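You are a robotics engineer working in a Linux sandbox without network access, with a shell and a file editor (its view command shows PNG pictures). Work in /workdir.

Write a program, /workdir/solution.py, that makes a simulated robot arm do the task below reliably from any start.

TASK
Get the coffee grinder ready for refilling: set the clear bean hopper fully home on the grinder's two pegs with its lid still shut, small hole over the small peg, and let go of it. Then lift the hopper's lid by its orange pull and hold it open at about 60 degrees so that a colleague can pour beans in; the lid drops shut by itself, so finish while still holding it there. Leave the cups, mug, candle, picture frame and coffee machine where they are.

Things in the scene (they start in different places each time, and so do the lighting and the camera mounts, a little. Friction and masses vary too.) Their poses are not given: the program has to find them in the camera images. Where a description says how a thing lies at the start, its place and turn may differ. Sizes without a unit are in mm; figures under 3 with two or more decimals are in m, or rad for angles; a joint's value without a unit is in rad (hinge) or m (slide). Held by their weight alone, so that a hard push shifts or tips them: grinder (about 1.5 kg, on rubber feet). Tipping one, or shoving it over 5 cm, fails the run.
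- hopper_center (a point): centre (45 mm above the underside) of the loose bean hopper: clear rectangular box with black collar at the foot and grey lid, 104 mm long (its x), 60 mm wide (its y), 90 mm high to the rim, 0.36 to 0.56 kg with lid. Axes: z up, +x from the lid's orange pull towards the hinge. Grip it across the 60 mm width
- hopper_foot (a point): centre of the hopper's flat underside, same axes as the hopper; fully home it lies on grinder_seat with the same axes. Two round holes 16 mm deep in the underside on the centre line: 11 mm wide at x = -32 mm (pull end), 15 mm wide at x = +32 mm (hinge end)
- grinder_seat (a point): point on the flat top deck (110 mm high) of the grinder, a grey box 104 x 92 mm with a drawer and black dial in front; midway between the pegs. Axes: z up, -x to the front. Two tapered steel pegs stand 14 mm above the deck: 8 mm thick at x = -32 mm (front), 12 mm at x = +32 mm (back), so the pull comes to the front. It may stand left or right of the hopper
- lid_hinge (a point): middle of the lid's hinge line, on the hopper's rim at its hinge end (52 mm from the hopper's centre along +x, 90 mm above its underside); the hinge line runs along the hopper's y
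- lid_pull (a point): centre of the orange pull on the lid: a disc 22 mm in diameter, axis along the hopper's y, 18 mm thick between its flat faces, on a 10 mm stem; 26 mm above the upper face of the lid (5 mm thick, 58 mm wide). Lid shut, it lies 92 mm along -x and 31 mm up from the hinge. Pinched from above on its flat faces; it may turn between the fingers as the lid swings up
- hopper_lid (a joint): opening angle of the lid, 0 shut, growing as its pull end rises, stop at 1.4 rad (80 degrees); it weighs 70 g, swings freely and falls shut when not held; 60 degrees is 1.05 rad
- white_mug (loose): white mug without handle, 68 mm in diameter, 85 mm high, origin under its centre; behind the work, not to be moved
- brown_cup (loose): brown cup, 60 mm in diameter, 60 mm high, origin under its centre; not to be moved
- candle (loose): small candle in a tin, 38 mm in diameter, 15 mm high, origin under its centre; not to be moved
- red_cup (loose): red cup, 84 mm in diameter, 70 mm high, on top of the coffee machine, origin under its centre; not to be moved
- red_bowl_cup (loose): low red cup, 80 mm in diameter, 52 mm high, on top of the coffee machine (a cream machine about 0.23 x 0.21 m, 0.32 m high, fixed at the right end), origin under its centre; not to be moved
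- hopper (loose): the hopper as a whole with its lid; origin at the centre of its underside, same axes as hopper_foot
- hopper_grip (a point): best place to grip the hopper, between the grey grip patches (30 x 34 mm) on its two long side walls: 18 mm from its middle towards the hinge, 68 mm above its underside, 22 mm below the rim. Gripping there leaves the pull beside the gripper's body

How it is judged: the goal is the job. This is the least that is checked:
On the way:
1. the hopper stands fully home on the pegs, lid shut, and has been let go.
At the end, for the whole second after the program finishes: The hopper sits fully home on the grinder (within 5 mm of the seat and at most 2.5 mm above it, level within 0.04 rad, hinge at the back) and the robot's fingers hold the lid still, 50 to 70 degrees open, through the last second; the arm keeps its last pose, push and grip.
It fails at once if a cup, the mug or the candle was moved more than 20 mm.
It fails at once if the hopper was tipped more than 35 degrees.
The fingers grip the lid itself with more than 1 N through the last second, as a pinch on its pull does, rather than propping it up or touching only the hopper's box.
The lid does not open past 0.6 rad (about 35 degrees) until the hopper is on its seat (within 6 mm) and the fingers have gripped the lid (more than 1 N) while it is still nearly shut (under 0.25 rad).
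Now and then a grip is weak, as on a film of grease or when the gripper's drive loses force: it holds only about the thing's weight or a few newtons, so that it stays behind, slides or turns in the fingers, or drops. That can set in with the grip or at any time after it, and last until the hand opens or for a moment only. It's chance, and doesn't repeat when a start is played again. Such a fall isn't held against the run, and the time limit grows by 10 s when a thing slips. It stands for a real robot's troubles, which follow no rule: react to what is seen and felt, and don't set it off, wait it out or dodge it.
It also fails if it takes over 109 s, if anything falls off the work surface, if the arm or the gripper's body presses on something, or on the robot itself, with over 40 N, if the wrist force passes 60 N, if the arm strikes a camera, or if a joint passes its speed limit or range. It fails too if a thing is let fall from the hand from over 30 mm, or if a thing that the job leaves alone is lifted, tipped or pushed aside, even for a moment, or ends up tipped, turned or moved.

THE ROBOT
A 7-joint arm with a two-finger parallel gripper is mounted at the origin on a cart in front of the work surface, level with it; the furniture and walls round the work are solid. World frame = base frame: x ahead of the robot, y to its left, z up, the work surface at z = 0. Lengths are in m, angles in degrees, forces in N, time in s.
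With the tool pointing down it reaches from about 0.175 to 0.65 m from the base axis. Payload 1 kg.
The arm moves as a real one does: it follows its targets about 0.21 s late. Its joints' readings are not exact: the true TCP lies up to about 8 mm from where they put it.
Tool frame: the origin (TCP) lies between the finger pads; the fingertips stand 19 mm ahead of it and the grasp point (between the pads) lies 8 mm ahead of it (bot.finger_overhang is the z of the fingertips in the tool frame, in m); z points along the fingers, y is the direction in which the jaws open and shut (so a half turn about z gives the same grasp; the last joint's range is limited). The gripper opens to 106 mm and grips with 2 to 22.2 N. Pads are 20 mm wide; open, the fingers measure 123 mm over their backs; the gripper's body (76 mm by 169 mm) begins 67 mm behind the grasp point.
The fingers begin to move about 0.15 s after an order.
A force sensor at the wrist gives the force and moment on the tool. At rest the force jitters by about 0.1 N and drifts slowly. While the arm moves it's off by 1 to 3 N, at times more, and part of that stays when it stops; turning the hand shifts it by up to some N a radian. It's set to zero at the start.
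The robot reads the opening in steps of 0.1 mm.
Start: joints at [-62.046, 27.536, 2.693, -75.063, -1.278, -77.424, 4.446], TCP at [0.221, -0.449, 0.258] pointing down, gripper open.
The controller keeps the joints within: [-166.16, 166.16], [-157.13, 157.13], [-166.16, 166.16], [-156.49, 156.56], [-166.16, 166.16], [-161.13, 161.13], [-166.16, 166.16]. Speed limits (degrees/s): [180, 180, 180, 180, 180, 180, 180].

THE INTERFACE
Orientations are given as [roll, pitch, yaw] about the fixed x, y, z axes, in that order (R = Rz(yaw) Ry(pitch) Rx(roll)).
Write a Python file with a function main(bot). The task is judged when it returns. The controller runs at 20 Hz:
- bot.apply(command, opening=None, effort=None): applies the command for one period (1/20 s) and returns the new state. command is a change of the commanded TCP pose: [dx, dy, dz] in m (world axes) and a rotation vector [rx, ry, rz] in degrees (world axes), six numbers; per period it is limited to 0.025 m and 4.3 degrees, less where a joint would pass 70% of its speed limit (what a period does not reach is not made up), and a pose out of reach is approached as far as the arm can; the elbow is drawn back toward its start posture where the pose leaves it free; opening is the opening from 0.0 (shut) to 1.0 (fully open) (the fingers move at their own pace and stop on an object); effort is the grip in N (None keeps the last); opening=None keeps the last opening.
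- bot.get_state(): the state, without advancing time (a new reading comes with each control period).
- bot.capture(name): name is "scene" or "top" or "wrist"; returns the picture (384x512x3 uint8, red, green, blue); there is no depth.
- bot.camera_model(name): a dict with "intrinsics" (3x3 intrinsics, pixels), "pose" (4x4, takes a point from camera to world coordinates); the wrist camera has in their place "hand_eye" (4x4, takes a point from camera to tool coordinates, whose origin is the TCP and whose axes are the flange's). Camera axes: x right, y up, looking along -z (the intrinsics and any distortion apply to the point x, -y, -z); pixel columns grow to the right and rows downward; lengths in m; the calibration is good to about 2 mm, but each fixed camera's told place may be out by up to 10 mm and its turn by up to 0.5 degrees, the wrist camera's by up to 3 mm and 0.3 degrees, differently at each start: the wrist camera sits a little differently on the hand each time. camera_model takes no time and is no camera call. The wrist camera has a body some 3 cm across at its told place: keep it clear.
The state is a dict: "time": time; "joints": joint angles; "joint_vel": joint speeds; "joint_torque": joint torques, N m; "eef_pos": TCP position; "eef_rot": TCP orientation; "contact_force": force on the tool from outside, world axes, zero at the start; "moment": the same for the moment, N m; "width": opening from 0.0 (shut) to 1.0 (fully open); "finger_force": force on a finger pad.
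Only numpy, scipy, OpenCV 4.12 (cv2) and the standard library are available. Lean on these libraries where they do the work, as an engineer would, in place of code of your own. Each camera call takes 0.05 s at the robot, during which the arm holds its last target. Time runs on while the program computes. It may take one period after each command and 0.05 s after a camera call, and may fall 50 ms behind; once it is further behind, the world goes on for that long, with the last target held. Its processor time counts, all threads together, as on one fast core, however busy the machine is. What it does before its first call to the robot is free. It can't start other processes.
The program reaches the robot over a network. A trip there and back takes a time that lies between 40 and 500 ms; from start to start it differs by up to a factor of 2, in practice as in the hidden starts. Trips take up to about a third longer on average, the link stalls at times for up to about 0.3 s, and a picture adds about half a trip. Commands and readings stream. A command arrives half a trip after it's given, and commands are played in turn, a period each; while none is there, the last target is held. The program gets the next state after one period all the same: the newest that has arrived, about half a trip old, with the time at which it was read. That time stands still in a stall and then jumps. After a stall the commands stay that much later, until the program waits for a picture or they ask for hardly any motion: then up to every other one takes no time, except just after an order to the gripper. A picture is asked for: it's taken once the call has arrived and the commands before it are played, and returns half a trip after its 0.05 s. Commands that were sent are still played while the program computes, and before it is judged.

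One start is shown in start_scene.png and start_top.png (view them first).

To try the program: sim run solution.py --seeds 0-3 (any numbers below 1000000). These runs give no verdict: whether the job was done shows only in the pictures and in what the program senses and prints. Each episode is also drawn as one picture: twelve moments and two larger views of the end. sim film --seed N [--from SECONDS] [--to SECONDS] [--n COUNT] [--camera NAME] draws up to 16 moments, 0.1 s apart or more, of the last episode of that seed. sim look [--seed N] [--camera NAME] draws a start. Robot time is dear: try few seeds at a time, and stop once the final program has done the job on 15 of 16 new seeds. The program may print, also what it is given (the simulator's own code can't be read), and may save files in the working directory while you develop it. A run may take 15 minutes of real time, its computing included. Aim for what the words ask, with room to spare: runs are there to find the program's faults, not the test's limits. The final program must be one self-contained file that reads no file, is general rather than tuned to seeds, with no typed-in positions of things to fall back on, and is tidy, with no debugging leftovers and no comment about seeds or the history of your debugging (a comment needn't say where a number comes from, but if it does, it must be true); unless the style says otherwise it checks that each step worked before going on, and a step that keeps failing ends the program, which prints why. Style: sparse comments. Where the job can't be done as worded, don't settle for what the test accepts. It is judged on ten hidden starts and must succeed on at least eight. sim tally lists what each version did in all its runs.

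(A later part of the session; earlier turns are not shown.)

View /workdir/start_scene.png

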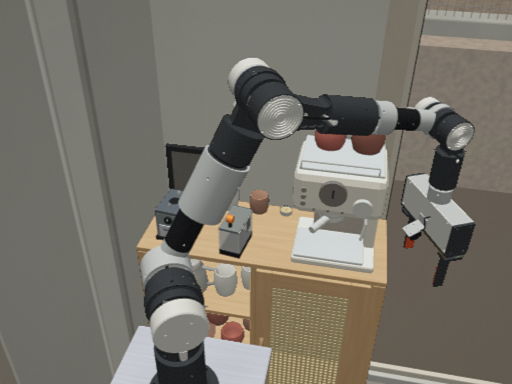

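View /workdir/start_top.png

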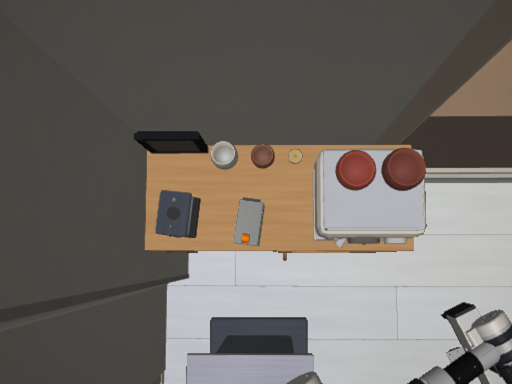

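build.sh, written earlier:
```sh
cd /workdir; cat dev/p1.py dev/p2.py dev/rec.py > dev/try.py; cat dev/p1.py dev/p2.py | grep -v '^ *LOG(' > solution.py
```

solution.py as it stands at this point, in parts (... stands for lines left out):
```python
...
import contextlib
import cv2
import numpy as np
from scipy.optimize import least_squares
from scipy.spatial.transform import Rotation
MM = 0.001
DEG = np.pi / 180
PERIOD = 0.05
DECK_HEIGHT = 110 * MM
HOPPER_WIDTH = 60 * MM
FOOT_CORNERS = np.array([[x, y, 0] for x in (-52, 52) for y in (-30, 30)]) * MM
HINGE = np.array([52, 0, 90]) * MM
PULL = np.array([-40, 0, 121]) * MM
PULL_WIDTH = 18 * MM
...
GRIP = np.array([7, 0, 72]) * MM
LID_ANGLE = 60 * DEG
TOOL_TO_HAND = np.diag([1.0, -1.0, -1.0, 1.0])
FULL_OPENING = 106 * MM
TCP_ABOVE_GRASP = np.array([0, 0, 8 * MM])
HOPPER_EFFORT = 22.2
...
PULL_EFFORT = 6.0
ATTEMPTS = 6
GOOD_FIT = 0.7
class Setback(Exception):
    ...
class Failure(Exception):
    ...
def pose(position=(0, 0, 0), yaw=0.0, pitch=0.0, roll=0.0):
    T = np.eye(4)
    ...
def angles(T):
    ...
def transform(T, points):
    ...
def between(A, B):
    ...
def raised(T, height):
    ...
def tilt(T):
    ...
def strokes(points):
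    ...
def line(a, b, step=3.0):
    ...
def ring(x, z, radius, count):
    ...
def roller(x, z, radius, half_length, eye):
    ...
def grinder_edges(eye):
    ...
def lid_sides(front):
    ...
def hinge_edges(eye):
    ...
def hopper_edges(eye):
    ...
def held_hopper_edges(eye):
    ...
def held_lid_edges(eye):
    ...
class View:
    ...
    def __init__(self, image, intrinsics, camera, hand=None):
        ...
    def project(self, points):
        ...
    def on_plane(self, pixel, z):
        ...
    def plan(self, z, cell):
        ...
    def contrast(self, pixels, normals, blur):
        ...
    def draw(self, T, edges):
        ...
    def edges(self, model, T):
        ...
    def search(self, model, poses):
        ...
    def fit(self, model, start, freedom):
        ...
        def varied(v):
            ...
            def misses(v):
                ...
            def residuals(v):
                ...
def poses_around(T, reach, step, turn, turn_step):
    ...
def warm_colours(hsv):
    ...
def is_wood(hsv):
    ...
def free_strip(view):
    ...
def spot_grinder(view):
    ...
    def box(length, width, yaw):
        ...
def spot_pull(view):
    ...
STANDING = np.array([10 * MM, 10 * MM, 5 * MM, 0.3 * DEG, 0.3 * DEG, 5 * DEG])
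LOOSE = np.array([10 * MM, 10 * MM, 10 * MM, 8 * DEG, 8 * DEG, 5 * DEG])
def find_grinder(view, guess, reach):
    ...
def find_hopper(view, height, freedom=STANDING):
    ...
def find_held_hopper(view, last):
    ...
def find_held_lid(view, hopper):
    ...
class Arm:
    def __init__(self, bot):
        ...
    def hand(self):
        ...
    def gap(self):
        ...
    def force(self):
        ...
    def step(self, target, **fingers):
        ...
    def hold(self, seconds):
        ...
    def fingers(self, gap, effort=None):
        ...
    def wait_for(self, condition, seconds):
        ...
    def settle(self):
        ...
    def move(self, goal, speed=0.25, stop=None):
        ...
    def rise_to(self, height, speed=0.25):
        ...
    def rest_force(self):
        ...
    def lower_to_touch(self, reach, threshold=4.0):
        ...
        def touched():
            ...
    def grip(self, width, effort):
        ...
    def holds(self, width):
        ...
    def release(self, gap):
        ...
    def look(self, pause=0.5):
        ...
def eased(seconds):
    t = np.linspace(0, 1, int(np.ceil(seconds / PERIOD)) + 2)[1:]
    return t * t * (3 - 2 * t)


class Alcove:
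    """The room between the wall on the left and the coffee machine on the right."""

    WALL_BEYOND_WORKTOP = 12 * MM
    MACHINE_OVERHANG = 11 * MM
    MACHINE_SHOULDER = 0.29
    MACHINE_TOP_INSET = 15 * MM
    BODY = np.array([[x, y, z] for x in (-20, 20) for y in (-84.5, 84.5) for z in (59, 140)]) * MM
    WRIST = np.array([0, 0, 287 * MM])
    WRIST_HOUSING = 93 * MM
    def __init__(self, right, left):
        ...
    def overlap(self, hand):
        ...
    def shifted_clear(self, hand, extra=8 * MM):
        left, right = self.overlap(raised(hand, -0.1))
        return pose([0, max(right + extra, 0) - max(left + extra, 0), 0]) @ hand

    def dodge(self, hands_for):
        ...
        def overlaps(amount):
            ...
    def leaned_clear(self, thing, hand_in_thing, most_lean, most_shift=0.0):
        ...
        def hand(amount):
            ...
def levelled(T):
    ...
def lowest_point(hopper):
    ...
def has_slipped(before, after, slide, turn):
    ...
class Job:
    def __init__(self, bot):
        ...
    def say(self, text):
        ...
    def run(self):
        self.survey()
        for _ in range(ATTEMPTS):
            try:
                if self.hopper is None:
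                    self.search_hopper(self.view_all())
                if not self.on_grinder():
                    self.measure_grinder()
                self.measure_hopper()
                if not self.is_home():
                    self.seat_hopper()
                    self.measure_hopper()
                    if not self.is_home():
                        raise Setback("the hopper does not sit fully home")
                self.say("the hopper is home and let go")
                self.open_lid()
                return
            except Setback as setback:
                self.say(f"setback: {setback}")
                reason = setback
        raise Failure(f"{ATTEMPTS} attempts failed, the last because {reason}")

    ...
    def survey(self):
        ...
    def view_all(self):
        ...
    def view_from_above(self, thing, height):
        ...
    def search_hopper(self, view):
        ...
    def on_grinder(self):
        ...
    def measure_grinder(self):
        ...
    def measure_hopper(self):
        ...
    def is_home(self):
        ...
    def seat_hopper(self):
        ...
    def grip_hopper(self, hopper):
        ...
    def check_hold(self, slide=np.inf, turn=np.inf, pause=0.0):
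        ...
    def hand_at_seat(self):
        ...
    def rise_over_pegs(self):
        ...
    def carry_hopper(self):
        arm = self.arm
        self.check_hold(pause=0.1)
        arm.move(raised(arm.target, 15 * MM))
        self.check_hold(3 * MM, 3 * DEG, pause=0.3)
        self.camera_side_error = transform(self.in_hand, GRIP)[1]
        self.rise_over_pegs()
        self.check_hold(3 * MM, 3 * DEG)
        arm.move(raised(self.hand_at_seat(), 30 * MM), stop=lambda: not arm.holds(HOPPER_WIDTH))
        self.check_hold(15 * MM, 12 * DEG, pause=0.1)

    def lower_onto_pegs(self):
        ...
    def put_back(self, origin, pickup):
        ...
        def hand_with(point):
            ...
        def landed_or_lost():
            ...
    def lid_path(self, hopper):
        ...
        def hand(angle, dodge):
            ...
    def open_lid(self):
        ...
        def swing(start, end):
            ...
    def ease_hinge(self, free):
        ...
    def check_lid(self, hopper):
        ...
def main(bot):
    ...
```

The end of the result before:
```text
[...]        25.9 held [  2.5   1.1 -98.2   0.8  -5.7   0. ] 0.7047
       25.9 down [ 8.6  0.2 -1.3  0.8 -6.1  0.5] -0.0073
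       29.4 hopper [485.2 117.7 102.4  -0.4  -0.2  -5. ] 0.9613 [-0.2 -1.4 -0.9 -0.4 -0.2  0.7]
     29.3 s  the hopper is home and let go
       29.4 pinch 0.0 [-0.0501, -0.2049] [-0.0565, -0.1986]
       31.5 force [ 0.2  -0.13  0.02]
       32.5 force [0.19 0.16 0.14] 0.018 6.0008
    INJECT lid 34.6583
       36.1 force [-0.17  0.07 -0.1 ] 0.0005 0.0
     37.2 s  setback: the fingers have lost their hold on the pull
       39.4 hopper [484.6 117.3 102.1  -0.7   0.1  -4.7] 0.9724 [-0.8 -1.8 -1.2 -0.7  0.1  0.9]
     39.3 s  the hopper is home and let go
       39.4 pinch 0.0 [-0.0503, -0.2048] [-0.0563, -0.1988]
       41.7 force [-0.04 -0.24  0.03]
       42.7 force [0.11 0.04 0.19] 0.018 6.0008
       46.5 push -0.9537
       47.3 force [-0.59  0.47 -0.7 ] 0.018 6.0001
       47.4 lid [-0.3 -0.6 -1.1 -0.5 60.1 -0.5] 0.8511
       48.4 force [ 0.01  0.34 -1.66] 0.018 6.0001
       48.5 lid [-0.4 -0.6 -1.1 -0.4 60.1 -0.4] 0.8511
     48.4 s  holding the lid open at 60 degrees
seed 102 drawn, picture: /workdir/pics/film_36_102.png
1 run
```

```bash
cd /workdir; python3 - <<'E'
def rep(a,b):
    global s
    assert s.count(a)==1,a
    s=s.replace(a,b)
s=open('dev/p2.py').read()
rep('''                self.say("the hopper is home and let go")
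''','''                offset = (self.hopper[:3, 3] - self.seat[:3, 3]) / MM
                self.say(f"the hopper is home and let go, seen {offset.round(1)} mm from the seat")
''')
rep("    MACHINE_SHOULDER = 0.29\n","    MACHINE_SHOULDER = 290 * MM\n")
rep("    BODY = np","    # Corners of the gripper's body and the wrist's centre, in the hand frame.\n    BODY = np")
rep("        left, right = self.overlap(raised(hand, -0.1))","        \"\"\"The pose moved sideways until it would be clear even below the machine's shoulder.\"\"\"\n        left, right = self.overlap(raised(hand, -0.1))")
rep("        self.camera_side_error = transform","        # The fingers centre the hopper, so any sideways offset seen is the camera mount's error.\n        self.camera_side_error = transform")
open('dev/p2.py','w').write(s)
E
sh dev/build.sh; cat solution.py; awk 'length>100{print FILENAME": "FNR}' solution.py; python3 -m pyflakes solution.py
```

```text
"""Seat the bean hopper on the grinder's pegs, then hold its lid open by the pull.

Poses are 4x4 matrices in the world as the arm's readings give it. The "hand" frame is the
tool frame turned half about x, so that a hand pointing down has z up, like the hopper.
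"""
import contextlib

import cv2
import numpy as np
from scipy.optimize import least_squares
from scipy.spatial.transform import Rotation

MM = 0.001
DEG = np.pi / 180
PERIOD = 0.05

DECK_HEIGHT = 110 * MM
HOPPER_WIDTH = 60 * MM
FOOT_CORNERS = np.array([[x, y, 0] for x in (-52, 52) for y in (-30, 30)]) * MM
HINGE = np.array([52, 0, 90]) * MM
PULL = np.array([-40, 0, 121]) * MM
PULL_WIDTH = 18 * MM
# Nearly above the centre of mass, so that the hopper hangs almost level even in a weak grip.
GRIP = np.array([7, 0, 72]) * MM
LID_ANGLE = 60 * DEG

TOOL_TO_HAND = np.diag([1.0, -1.0, -1.0, 1.0])
FULL_OPENING = 106 * MM
TCP_ABOVE_GRASP = np.array([0, 0, 8 * MM])
HOPPER_EFFORT = 22.2
# Light, so that the pull turns between the pads without levering the hopper off its seat.
PULL_EFFORT = 6.0

ATTEMPTS = 6
GOOD_FIT = 0.7


class Setback(Exception):
    """A step went wrong and may be tried again."""


class Failure(Exception):
    """The job cannot be done."""


# ---------------------------------------------------------------- geometry

def pose(position=(0, 0, 0), yaw=0.0, pitch=0.0, roll=0.0):
    T = np.eye(4)
    T[:3, :3] = Rotation.from_euler("xyz", [roll, pitch, yaw]).as_matrix()
    T[:3, 3] = position
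    return T


def angles(T):
    """Roll, pitch and yaw."""
    return Rotation.from_matrix(T[:3, :3]).as_euler("xyz")


def transform(T, points):
    return np.asarray(points) @ np.swapaxes(T[..., :3, :3], -1, -2) + (
        T[:3, 3] if T.ndim == 2 else T[:, None, :3, 3])


def between(A, B):
    """Pose of B in the frame of A."""
    return np.linalg.inv(A) @ B


def raised(T, height):
    return pose([0, 0, height]) @ T


def tilt(T):
    return np.arccos(np.clip(T[2, 2], -1, 1))


# ---------------------------------------------------------------- edge models
# A model maps the camera's place in a thing's frame to the edges seen from there:
# an array of short strokes (start and end point each), in that frame.

def strokes(points):
    points = np.asarray(points, float) * MM
    middle = (points[1:] + points[:-1]) / 2
    return np.stack([middle, middle + 0.1 * np.diff(points, axis=0)], axis=1)


def line(a, b, step=3.0):
    return strokes(np.linspace(a, b, max(2, int(np.linalg.norm(np.subtract(a, b)) / step) + 1)))


def ring(x, z, radius, count):
    t = np.linspace(0, 2 * np.pi, count + 1)
    radius /= np.cos(np.pi / count)
    return strokes(np.c_[x + radius * np.cos(t), radius * np.sin(t), np.full_like(t, z)])


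def roller(x, z, radius, half_length, eye):
    """Outline of a cylinder along y: its back line, its front line and its two ends."""
    dx, dz = eye[0] / MM - x, eye[2] / MM - z
    spread = np.arccos(radius / np.hypot(dx, dz))
    t = np.arctan2(dz, dx) + np.linspace(-spread, spread, 11)
    arc = np.c_[x + radius * np.cos(t), np.zeros_like(t), z + radius * np.sin(t)]
    side = np.array([0, half_length, 0])
    return (line(arc[0] - side, arc[0] + side, 2), line(arc[-1] - side, arc[-1] + side, 2),
            strokes(arc[1:-1] + side), strokes(arc[1:-1] - side))


def grinder_edges(eye):
    edges = [ring(0, 0, 16, 36), ring(32, 0, 6, 12)]
    for s in (-1, 1):
        edges += [line([53 * s, -33, -1], [53 * s, 33, -1], 2),
                  line([-49, 37 * s, -1], [49, 37 * s, -1])]
        if eye[1] * s > -20 * MM:
            edges.append(line([-40, 41 * s, -12], [40, 41 * s, -12], 4))
    return np.concatenate(edges)


def lid_sides(front):
    return [line([front, 29.3 * s, 94], [50, 29.3 * s, 94]) for s in (-1, 1)]


def hinge_edges(eye):
    edges = [roller(53.7, 90.6, 5, 22, eye)[0], line([52, -27, 94.5], [52, 27, 94.5], 2)]
    return edges + [line([53.5, 22 * s, 95], [58, 22 * s, 93], 0.8) for s in (-1, 1)]


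def hopper_edges(eye):
    front = [line([-53.5, 13 * s, 94.5], [-53.5, 28 * s, 94.5], 1.5) for s in (-1, 1)]
    return np.concatenate([*hinge_edges(eye), *lid_sides(-50), *front,
                           *roller(-40, 121, 11, 9, eye)])


def held_hopper_edges(eye):
    """The hinge half, which is all the wrist camera sees of a hopper in the hand."""
    edges = [*hinge_edges(eye), *lid_sides(-10)]
    if eye[0] > 72 * MM:
        edges += [line([52, 30 * s, 0], [52, 30 * s, 70], 7) for s in (-1, 1)]
        edges.append(line([52, -28, 0], [52, 28, 0], 2))
    return np.concatenate(edges)


def held_lid_edges(eye):
    """The lid with the fingers on its pull, in a frame at the hinge that turns with it."""
    return np.concatenate([*lid_sides(-15), line([52, -27, 94.5], [52, 27, 94.5], 2),
                           line([-53.5, -9, 93], [-53.5, 9, 93], 2),
                           *roller(-40, 121, 11, 8, eye + HINGE)[:2]]) - HINGE


# ---------------------------------------------------------------- vision

class View:
    """One picture and the pose of the camera that took it."""

    def __init__(self, image, intrinsics, camera, hand=None):
        self.image, self.K, self.camera, self.hand = image, np.asarray(intrinsics), camera, hand
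        self.tensors = {}

    def project(self, points):
        q = (points - self.camera[:3, 3]) @ self.camera[:3, :3] * [1, -1, -1]
        return q[..., :2] / q[..., 2:] * np.diag(self.K)[:2] + self.K[:2, 2]

    def on_plane(self, pixel, z):
        ray = self.camera[:3, :3] @ (np.linalg.solve(self.K, [*pixel, 1]) * [1, -1, -1])
        return self.camera[:3, 3] + ray * (z - self.camera[2, 3]) / ray[2]

    def plan(self, z, cell):
        """The picture laid on the level plane z, as HSV, and the world point of each cell."""
        x, y = np.meshgrid(np.arange(0.3, 0.75, cell), np.arange(-0.35, 0.4, cell), indexing="ij")
        grid = np.dstack([x, y, np.full_like(x, z)])
        flat = cv2.remap(self.image, self.project(grid).astype(np.float32), None, cv2.INTER_LINEAR)
        return cv2.cvtColor(flat, cv2.COLOR_RGB2HSV), grid

    def contrast(self, pixels, normals, blur):
        """Colour gradient along the normals."""
        if blur not in self.tensors:
            smooth = cv2.GaussianBlur(np.sqrt(self.image.astype(np.float32) * 255), None, blur)
            gx, gy = (cv2.Sobel(smooth, cv2.CV_32F, *d, scale=blur / 8) for d in ((1, 0), (0, 1)))
            self.tensors[blur] = np.dstack([(gx * gx).sum(2), (gx * gy).sum(2), (gy * gy).sum(2)])
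        J = cv2.remap(self.tensors[blur], pixels.astype(np.float32), None, cv2.INTER_LINEAR)
        nx, ny = normals[..., 0], normals[..., 1]
        return np.sqrt(np.abs(J[..., 0] * nx * nx + 2 * J[..., 1] * nx * ny + J[..., 2] * ny * ny))

    def draw(self, T, edges):
        """Pixels and unit normals of the edges at pose T (or at a stack of poses)."""
        a, b = (self.project(transform(T, edges[:, i])) for i in (0, 1))
        normals = (b - a)[..., ::-1] * [1, -1]
        return a, normals / np.linalg.norm(normals, axis=-1, keepdims=True)

    def edges(self, model, T):
        return model(between(T, self.camera)[:3, 3])

    def search(self, model, poses):
        """The pose, out of many, whose edges lie best on the picture's."""
        poses = np.asarray(poses)
        edges = self.edges(model, poses[len(poses) // 2])[::2]
        c = self.contrast(*self.draw(poses, edges), 1.5)
        return poses[np.argmax((c / (c + 6)).mean(1))]

    def fit(self, model, start, freedom):
        """Refine a pose; freedom is the expected error in x, y, z, roll, pitch, yaw.

        Returns the pose and the share of the model's edges found in the picture.
        """
        def varied(v):
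            return start @ pose(v[:3], *v[:2:-1])

        v = np.zeros(6)
        for reach in (4.0, 3.0, 2.0, 1.5, 1.5):
            edges = self.edges(model, varied(v))
            pixels, normals = self.draw(varied(v), edges)
            steps = np.arange(-reach, reach + 0.01, 0.125)
            c = self.contrast(pixels[:, None] + steps[:, None] * normals[:, None],
                              normals[:, None], 0.7)
            peak = np.zeros_like(c, bool)
            peak[:, 1:-1] = (c[:, 1:-1] >= c[:, :-2]) & (c[:, 1:-1] > c[:, 2:])
            merit = peak * np.sqrt(c) * np.exp(-(steps / reach) ** 2)
            strength = (peak * c)[np.arange(len(c)), merit.argmax(1)]
            targets = pixels + steps[merit.argmax(1), None] * normals
            weights = np.sqrt(np.clip((strength - 1) / 5, 0, 1))

            def misses(v):
                return ((self.project(transform(varied(v), edges[:, 0])) - targets) * normals).sum(1)

            def residuals(v):
                m = misses(v) / (reach / 3)
                return np.r_[weights * np.sign(m) * np.sqrt(np.log1p(m * m)), v / freedom]

            v = least_squares(residuals, v, x_scale=freedom, max_nfev=8).x
        return varied(v), np.mean((np.abs(misses(v)) < 1) & (strength > 2))


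def poses_around(T, reach, step, turn, turn_step):
    shifts = np.arange(-reach, reach + step / 2, step)
    x, y = (a.ravel() for a in np.meshgrid(shifts, shifts))
    poses = []
    for yaw in np.arange(-turn, turn + turn_step / 2, turn_step):
        stack = np.tile(T @ pose(yaw=yaw), (len(x), 1, 1))
        stack[:, :2, 3] += np.c_[x, y]
        poses.append(stack)
    return np.concatenate(poses)


def warm_colours(hsv):
    """Mask of the wood and orange hues, and their usual saturation, which is the worktop's."""
    warm = (hsv[..., 0] > 8) & (hsv[..., 0] < 26) & (hsv[..., 1] > 45)
    return warm, np.median(hsv[..., 1][warm]) if warm.any() else 255.0


def is_wood(hsv):
    warm, saturation = warm_colours(hsv)
    return warm & (hsv[..., 1] > 0.55 * saturation)


def free_strip(view):
    """Right and left end (y) of the bare worktop, between the coffee machine and the wall."""
    hsv, grid = view.plan(0.0, MM)
    count, labels, stats, _ = cv2.connectedComponentsWithStats(is_wood(hsv).astype(np.uint8))
    if count < 2:
        raise Failure("the worktop is not in sight")
    top = labels == 1 + np.argmax(stats[1:, cv2.CC_STAT_AREA])
    depth = top.sum(0)
    y = grid[0, :, 1]
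    return y[depth > 0.5 * depth.max()][0], y[depth > 0.15 * depth.max()][-1]


def spot_grinder(view):
    """Rough pose of the deck, from above: a dark box with wood round it."""
    cell = 2 * MM
    hsv, grid = view.plan(DECK_HEIGHT, cell)
    wood = is_wood(hsv)
    dark = (~wood & (hsv[..., 2] < 0.7 * np.median(hsv[..., 2][wood]))).astype(np.float32)

    def box(length, width, yaw):
        corners = cv2.boxPoints(((40, 40), (width / cell, length / cell), -yaw / DEG))
        return cv2.fillConvexPoly(np.zeros((81, 81), np.float32), np.int32(corners.round()), 1)

    best, found = 0.9, None
    for yaw in np.arange(-45, 46, 3) * DEG:
        inner = box(104 * MM, 84 * MM, yaw)
        rim = box(132 * MM, 120 * MM, yaw) - box(108 * MM, 96 * MM, yaw)
        score = (cv2.filter2D(dark, -1, inner / inner.sum())
                 + cv2.filter2D(wood.astype(np.float32), -1, rim / rim.sum()) / 2)
        if score.max() > best:
            best, found = score.max(), pose(grid.reshape(-1, 3)[score.argmax()], yaw)
    if found is None:
        raise Failure("the grinder is not in sight")
    return found


def spot_pull(view):
    """Middle pixels of the largest orange patches, one of which should be the pull."""
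    hsv = cv2.cvtColor(view.image, cv2.COLOR_RGB2HSV)
    warm, saturation = warm_colours(hsv)
    orange = warm & (hsv[..., 1] > saturation + 26) & (hsv[..., 2] > 55)
    orange = cv2.morphologyEx(orange.astype(np.uint8), cv2.MORPH_OPEN, np.ones((5, 5)))
    _, _, stats, centres = cv2.connectedComponentsWithStats(orange)
    return centres[1:][np.argsort(-stats[1:, cv2.CC_STAT_AREA])[:3]]


STANDING = np.array([10 * MM, 10 * MM, 5 * MM, 0.3 * DEG, 0.3 * DEG, 5 * DEG])
LOOSE = np.array([10 * MM, 10 * MM, 10 * MM, 8 * DEG, 8 * DEG, 5 * DEG])


def find_grinder(view, guess, reach):
    start = view.search(grinder_edges, poses_around(guess, reach, 2 * MM, 9 * DEG, 3 * DEG))
    return view.fit(grinder_edges, start, STANDING)


def find_hopper(view, height, freedom=STANDING):
    """Pose of a hopper standing at about the given height, and the quality of the fit."""
    fits = [(None, 0.0)]
    for pixel in spot_pull(view):
        pull = view.on_plane(pixel, height + PULL[2])
        poses = [poses_around(pose(pull, yaw) @ pose(-PULL), 6 * MM, 2 * MM, 0, 1)
                 for yaw in np.arange(-70, 71, 2) * DEG]
        fits.append(view.fit(hopper_edges, view.search(hopper_edges, np.concatenate(poses)), freedom))
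    return max(fits, key=lambda fit: fit[1])


def find_held_hopper(view, last):
    """Pose of the hopper in the hand's frame, or None."""
    found, quality = view.fit(held_hopper_edges, view.hand @ last, LOOSE)
    if quality < 0.8:
        slipped = [view.hand @ pose([x, 0, z] - TCP_ABOVE_GRASP, pitch=pitch) @ pose(TCP_ABOVE_GRASP) @ last
                   for pitch in np.arange(-36, 21, 2) * DEG
                   for z in np.arange(-30, 11, 2) * MM for x in np.arange(-8, 9, 2) * MM]
        other = view.fit(held_hopper_edges, view.search(held_hopper_edges, slipped), LOOSE)
        found, quality = max((found, quality), other, key=lambda fit: fit[1])
    return between(view.hand, found) if quality > 0.55 else None


def find_held_lid(view, hopper):
    """The lid's angle, the shift of its hinge, and the quality of the fit."""
    hinge = hopper @ pose(HINGE)
    start = view.search(held_lid_edges, [hinge @ pose(pitch=a) for a in np.arange(30, 81) * DEG])
    lid, quality = view.fit(held_lid_edges, start, np.array([2 * MM] * 3 + [DEG, 5 * DEG, DEG]))
    lid = between(hinge, lid)
    return angles(lid)[1], lid[:3, 3], quality


# ---------------------------------------------------------------- motion

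class Arm:
    def __init__(self, bot):
        self.bot = bot
        self.state = bot.get_state()
        self.target = self.hand

    @property
    def hand(self):
        return pose(self.state["eef_pos"], *self.state["eef_rot"][::-1] * DEG) @ TOOL_TO_HAND

    @property
    def gap(self):
        return self.state["width"] * FULL_OPENING

    @property
    def force(self):
        return np.array(self.state["contact_force"])

    def step(self, target, **fingers):
        shift = target[:3, 3] - self.target[:3, 3]
        turn = Rotation.from_matrix(target[:3, :3] @ self.target[:3, :3].T).as_rotvec() / DEG
        self.state = self.bot.apply(np.r_[shift, turn], **fingers)
        self.target = target

    def hold(self, seconds):
        for _ in range(round(seconds / PERIOD)):
            self.step(self.target)

    def fingers(self, gap, effort=None):
        self.step(self.target, opening=min(gap / FULL_OPENING, 1.0), effort=effort)

    def wait_for(self, condition, seconds):
        for _ in range(round(seconds / PERIOD)):
            if condition():
                return True
            self.step(self.target)
< truncated lines 380-445 >
... self.hand @ TOOL_TO_HAND @ model["hand_eye"]
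        return View(image, model["intrinsics"], camera, self.hand)


def eased(seconds):
    t = np.linspace(0, 1, int(np.ceil(seconds / PERIOD)) + 2)[1:]
    return t * t * (3 - 2 * t)


class Alcove:
    """The room between the wall on the left and the coffee machine on the right."""

    WALL_BEYOND_WORKTOP = 12 * MM
    MACHINE_OVERHANG = 11 * MM
    MACHINE_SHOULDER = 290 * MM
    MACHINE_TOP_INSET = 15 * MM
    # Corners of the gripper's body and the wrist's centre, in the hand frame.
    BODY = np.array([[x, y, z] for x in (-20, 20) for y in (-84.5, 84.5) for z in (59, 140)]) * MM
    WRIST = np.array([0, 0, 287 * MM])
    WRIST_HOUSING = 93 * MM

    def __init__(self, right, left):
        self.wall = left + self.WALL_BEYOND_WORKTOP
        self.machine = right + self.MACHINE_OVERHANG

    def overlap(self, hand):
        """How far the arm reaches into the safety margins on the left and on the right."""
        body = transform(hand, self.BODY)
        wrist = transform(hand, self.WRIST)[1] + self.WRIST_HOUSING
        left = max(body[:, 1].max() + 5 * MM, wrist + 12 * MM) - self.wall
        inset = self.MACHINE_TOP_INSET * (body[:, 2] > self.MACHINE_SHOULDER)
        return left, (self.machine - inset - body[:, 1]).max() + 4 * MM

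    def shifted_clear(self, hand, extra=8 * MM):
        """The pose moved sideways until it would be clear even below the machine's shoulder."""
        left, right = self.overlap(raised(hand, -0.1))
        return pose([0, max(right + extra, 0) - max(left + extra, 0), 0]) @ hand

    def dodge(self, hands_for):
        """The least dodge, from -1 (to the left) to 1, at which all of hands_for(dodge) are clear."""
        def overlaps(amount):
            return np.max([self.overlap(hand) for hand in hands_for(amount)], axis=0)

        left, right = overlaps(0.0)
        for amount in np.linspace(0, 1 if left > right else -1, 41):
            if overlaps(amount).max() <= 0:
                break
        return amount

    def leaned_clear(self, thing, hand_in_thing, most_lean, most_shift=0.0):
        """Hand pose at a thing, leaned about the thing's x axis and shifted as far as needed."""
        def hand(amount):
            shift = -np.clip(1.5 * amount, -1, 1) * most_shift
            return thing @ pose([0, shift, 0], roll=amount * most_lean) @ hand_in_thing

        return hand(self.dodge(lambda amount: [hand(amount)]))


# ---------------------------------------------------------------- the job

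def levelled(T):
    return pose(T[:3, 3], angles(T)[2])


def lowest_point(hopper):
    return transform(hopper, FOOT_CORNERS)[:, 2].min()


def has_slipped(before, after, slide, turn):
    change = between(before @ pose(GRIP), after @ pose(GRIP))
    return np.linalg.norm(change[:3, 3]) > slide or abs(angles(change)[1]) > turn


class Job:
    def __init__(self, bot):
        self.bot = bot
        self.arm = Arm(bot)
        self.overview = self.alcove = self.seat = None
        self.hopper = None
        self.in_hand = None
        self.camera_side_error = 0.0

    def say(self, text):
        print(f"{self.arm.state['time']:5.1f} s  {text}")

    def run(self):
        self.survey()
        for _ in range(ATTEMPTS):
            try:
                if self.hopper is None:
                    self.search_hopper(self.view_all())
                if not self.on_grinder():
                    self.measure_grinder()
                self.measure_hopper()
                if not self.is_home():
                    self.seat_hopper()
                    self.measure_hopper()
                    if not self.is_home():
                        raise Setback("the hopper does not sit fully home")
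                offset = (self.hopper[:3, 3] - self.seat[:3, 3]) / MM
                self.say(f"the hopper is home and let go, seen {offset.round(1)} mm from the seat")
                self.open_lid()
                return
            except Setback as setback:
                self.say(f"setback: {setback}")
                reason = setback
        raise Failure(f"{ATTEMPTS} attempts failed, the last because {reason}")

    # Looking

    def survey(self):
        arm = self.arm
        model = self.bot.camera_model("top")
        top = View(self.bot.capture("top"), model["intrinsics"], np.asarray(model["pose"]))
        rough = spot_grinder(top)
        right, left = free_strip(top)
        self.overview = pose([rough[0, 3] - 0.05, (left + right) / 2, 0.30])

        # Swing in close to the base, round the front of the coffee machine.
        arm.fingers(FULL_OPENING)
        arm.move(pose([0.29, -0.08, 0.32], -0.2), 0.35)
        arm.move(self.overview, 0.3)
        view = arm.look(0.9)
        # The controller's first target is not quite the first reading.
        arm.target = arm.hand

        edge = free_strip(view)[1]
        self.alcove = Alcove(right + edge - left, edge)
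        self.seat = find_grinder(view, rough, 26 * MM)[0]
        with contextlib.suppress(Setback):
            self.search_hopper(view)

    def view_all(self):
        self.arm.rise_to(self.overview[2, 3])
        self.arm.fingers(FULL_OPENING)
        self.arm.move(self.overview)
        return self.arm.look()

    def view_from_above(self, thing, height):
        hand = levelled(thing) @ pose([-25 * MM, 0, height])
        self.arm.rise_to(hand[2, 3] - 5 * MM)
        self.arm.fingers(FULL_OPENING)
        self.arm.move(self.alcove.shifted_clear(hand))
        return self.arm.look()

    def search_hopper(self, view):
        deck = self.seat[2, 3]
        fits = [find_hopper(view, deck - DECK_HEIGHT), find_hopper(view, deck + 7 * MM, LOOSE)]
        if fits[1][0] is not None and np.linalg.norm(between(self.seat, fits[1][0])[:2, 3]) > 0.06:
            fits.pop()
        hopper, quality = max(fits, key=lambda fit: fit[1])
        if quality < 0.55:
            raise Setback("no upright hopper is in sight")
        self.hopper = hopper

    def on_grinder(self):
        return self.hopper[2, 3] > DECK_HEIGHT / 2

    def measure_grinder(self):
        seat, quality = find_grinder(self.view_from_above(self.seat, 0.075), self.seat, 14 * MM)
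        if quality < GOOD_FIT:
            self.seat = seat
            raise Setback("the grinder's deck was not made out")
        self.seat = levelled(seat)

    def measure_hopper(self):
        view = self.view_from_above(self.hopper, 0.175)
        hopper, quality = find_hopper(view, self.hopper[2, 3], LOOSE if self.on_grinder() else STANDING)
        self.hopper = hopper if quality > GOOD_FIT else None
        if self.hopper is None:
            raise Setback("the hopper is not where it was expected")

    def is_home(self):
        """A hopper that rests on a peg's tip stands 14 mm high or leans by some 10 degrees."""
        lid = between(self.seat, self.hopper) @ pose([0, 0, HINGE[2]])
        return (np.linalg.norm(lid[:2, 3]) < 8 * MM and abs(lid[2, 3] - HINGE[2]) < 3.5 * MM
                and tilt(lid) < 4 * DEG and abs(angles(lid)[2]) < 5 * DEG)

    # Seating the hopper

    def seat_hopper(self):
        arm = self.arm
        origin = self.hopper if self.on_grinder() else levelled(self.hopper)
        pickup = self.grip_hopper(origin)
        # The fingers draw the hopper sideways to their middle.
        origin = origin @ pose([0, between(origin, pickup)[1, 3], 0])
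        try:
            self.carry_hopper()
            self.lower_onto_pegs()
            self.hopper = self.seat
        except Setback:
            self.hopper = None
            if arm.holds(HOPPER_WIDTH):
                self.put_back(origin, pickup)
            raise
        finally:
            arm.release(HOPPER_WIDTH + 18 * MM)

    def grip_hopper(self, hopper):
        arm = self.arm
        hand = self.alcove.leaned_clear(levelled(hopper @ pose(GRIP)), pose(TCP_ABOVE_GRASP),
                                        most_lean=7 * DEG, most_shift=15 * MM)
        opening = HOPPER_WIDTH + 2 * (abs(between(hopper, hand)[1, 3]) + 9 * MM)
        arm.fingers(opening)
        arm.move(raised(hand, 70 * MM))
        arm.hold(0.3)
        free = arm.force
        arm.move(hand, 0.1)
        blocked = np.linalg.norm(arm.rest_force() - free) > 8
        if blocked or not arm.grip(HOPPER_WIDTH, HOPPER_EFFORT):
            arm.release(opening)
            self.hopper = None
            raise Setback("the fingers did not get round the hopper")
        self.in_hand = between(hand, hopper)
        self.in_hand[:3, :3] = pose(pitch=angles(self.in_hand)[1])[:3, :3]
        self.in_hand[1, 3] = 0.0
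        return hand

    def check_hold(self, slide=np.inf, turn=np.inf, pause=0.0):
        view = self.arm.look(pause)
        if not self.arm.holds(HOPPER_WIDTH):
            raise Setback("the hopper has left the fingers")
        before, now = self.in_hand, find_held_hopper(view, self.in_hand)
        if now is None:
            raise Setback("the hopper is not seen in the hand")
        self.in_hand = now
        if has_slipped(before, now, slide, turn):
            raise Setback("the hopper slips in the fingers")

    def hand_at_seat(self):
        return self.alcove.leaned_clear(self.seat, np.linalg.inv(self.in_hand), most_lean=8 * DEG)

    def rise_over_pegs(self):
        lowest = lowest_point(self.arm.target @ self.in_hand)
        self.arm.rise_to(self.arm.target[2, 3] + self.seat[2, 3] + 30 * MM - lowest)

    def carry_hopper(self):
        arm = self.arm
        self.check_hold(pause=0.1)
        arm.move(raised(arm.target, 15 * MM))
        self.check_hold(3 * MM, 3 * DEG, pause=0.3)
        # The fingers centre the hopper, so any sideways offset seen is the camera mount's error.
        self.camera_side_error = transform(self.in_hand, GRIP)[1]
        self.rise_over_pegs()
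        self.check_hold(3 * MM, 3 * DEG)
        arm.move(raised(self.hand_at_seat(), 30 * MM), stop=lambda: not arm.holds(HOPPER_WIDTH))
        self.check_hold(15 * MM, 12 * DEG, pause=0.1)

    def lower_onto_pegs(self):
        arm = self.arm
        arm.move(raised(self.hand_at_seat(), 20 * MM))
        height = 20 * MM
        for _ in range(3):
            arm.lower_to_touch(height + 6 * MM)
            self.check_hold(pause=0.2)
            hopper = between(self.seat, arm.hand @ self.in_hand)
            height = lowest_point(hopper)
            if height < 3 * MM:
                return
        if height > 9 * MM:
            raise Setback("the hopper does not go down over the pegs")

    def put_back(self, origin, pickup):
        """Set a badly held hopper down where it came from, lowest end first."""
        arm = self.arm

        def hand_with(point):
            now = transform(pickup @ self.in_hand, point)
            return pose(transform(origin, point) - now) @ pickup

        low_end = np.array([np.copysign(FOOT_CORNERS[0, 0], angles(self.in_hand)[1]), 0, 0])
        landing = hand_with(low_end)
        upright = hand_with(transform(np.linalg.inv(self.in_hand), -TCP_ABOVE_GRASP))
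        legs = [(landing, 0.12), (upright, 0.05)]
        if np.linalg.norm(between(pickup, arm.target)[:2, 3]) > 30 * MM:
            self.rise_over_pegs()
            legs.insert(0, (raised(landing, max(arm.target[2, 3] - landing[2, 3], 0)), 0.2))

        def landed_or_lost():
            return arm.force[2] > 8 or not arm.holds(HOPPER_WIDTH)

        for goal, speed in legs:
            if not arm.move(goal, speed, stop=landed_or_lost):
                break
        arm.hold(0.3)

    # Opening the lid

    def lid_path(self, hopper):
        """The hand's pose on the pull as a function of the lid's angle."""
        yaw = angles(hopper)[2]
        tcp = pose(TCP_ABOVE_GRASP - [0, self.camera_side_error, 0])

        def hand(angle, dodge):
            pull = transform(hopper @ pose(HINGE, pitch=angle), PULL - HINGE)
            # Where the pull end points at the obstacle, slanting towards the hinge gains room too.
            slant = 25 * DEG * min(2 * abs(dodge), 1) * (1 - angle / LID_ANGLE) * (dodge * yaw < 0)
            return pose(pull, yaw) @ pose(roll=12 * DEG * dodge) @ pose(pitch=slant) @ tcp

        amount = self.alcove.dodge(
            lambda dodge: [hand(angle, dodge) for angle in np.linspace(0, LID_ANGLE, 4)])
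        return lambda angle: hand(angle, amount)

    def open_lid(self):
        arm = self.arm
        hopper = pose(transform(self.hopper, PULL), angles(self.hopper)[2]) @ pose(-PULL)
        path = self.lid_path(hopper)
        opening = PULL_WIDTH + 22 * MM

        def swing(start, end):
            for share in eased(3.0):
                if not arm.holds(PULL_WIDTH):
                    return
                arm.step(path(start + share * (end - start)))

        arm.fingers(opening)
        arm.move(raised(path(0.0), 40 * MM))
        arm.move(path(0.0), 0.1)
        free = arm.rest_force()
        if not arm.grip(PULL_WIDTH, PULL_EFFORT):
            arm.release(opening)
            raise Setback("the fingers missed the pull")
        arm.hold(0.2)
        swing(0.0, LID_ANGLE)
        try:
            self.ease_hinge(free)
            angle = self.check_lid(hopper)
        except Setback:
            swing(LID_ANGLE, 0.0)
            arm.hold(0.3)
            arm.release(opening)
            raise
        self.say(f"holding the lid open at {angle / DEG:.0f} degrees")

    def ease_hinge(self, free):
        """Trim the hand's height until it neither lifts the hopper by its hinge nor leans on it."""
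        arm = self.arm
        for _ in range(4):
            if not arm.holds(PULL_WIDTH):
                return
            arm.hold(0.6)
            push = (arm.rest_force() - free)[2]
            if -1.2 < push < 5.0:
                return
            arm.move(raised(arm.target, np.copysign(0.5 * MM, push)))

    def check_lid(self, hopper):
        """The lid's angle, once two looks agree that it is held firmly, still and open."""
        arm = self.arm
        seen = []
        for pause in (0.0, 0.3):
            view = arm.look(pause)
            if not arm.holds(PULL_WIDTH) or arm.state["finger_force"] < PULL_EFFORT / 3:
                raise Setback("the fingers have lost their hold on the pull")
            angle, hinge_shift, quality = find_held_lid(view, hopper)
            if quality < 0.5 or abs(angle - LID_ANGLE) > 6 * DEG:
                raise Setback("the lid is not seen open at the right angle")
            if max(np.linalg.norm(hinge_shift[:2]), hinge_shift[2]) > 5 * MM:
                raise Setback("the hopper has moved with the lid")
            seen.append(angle)
        if np.ptp(seen) > 1.5 * DEG:
            raise Setback("the pull slides in the fingers")
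        return seen[-1]


def main(bot):
    try:
        Job(bot).run()
    except Failure as failure:
        print("Giving up:", failure)
solution.py: 223
solution.py: 317
solution.py: 325
solution.py: 391
solution.py: 484
solution.py: 612
```

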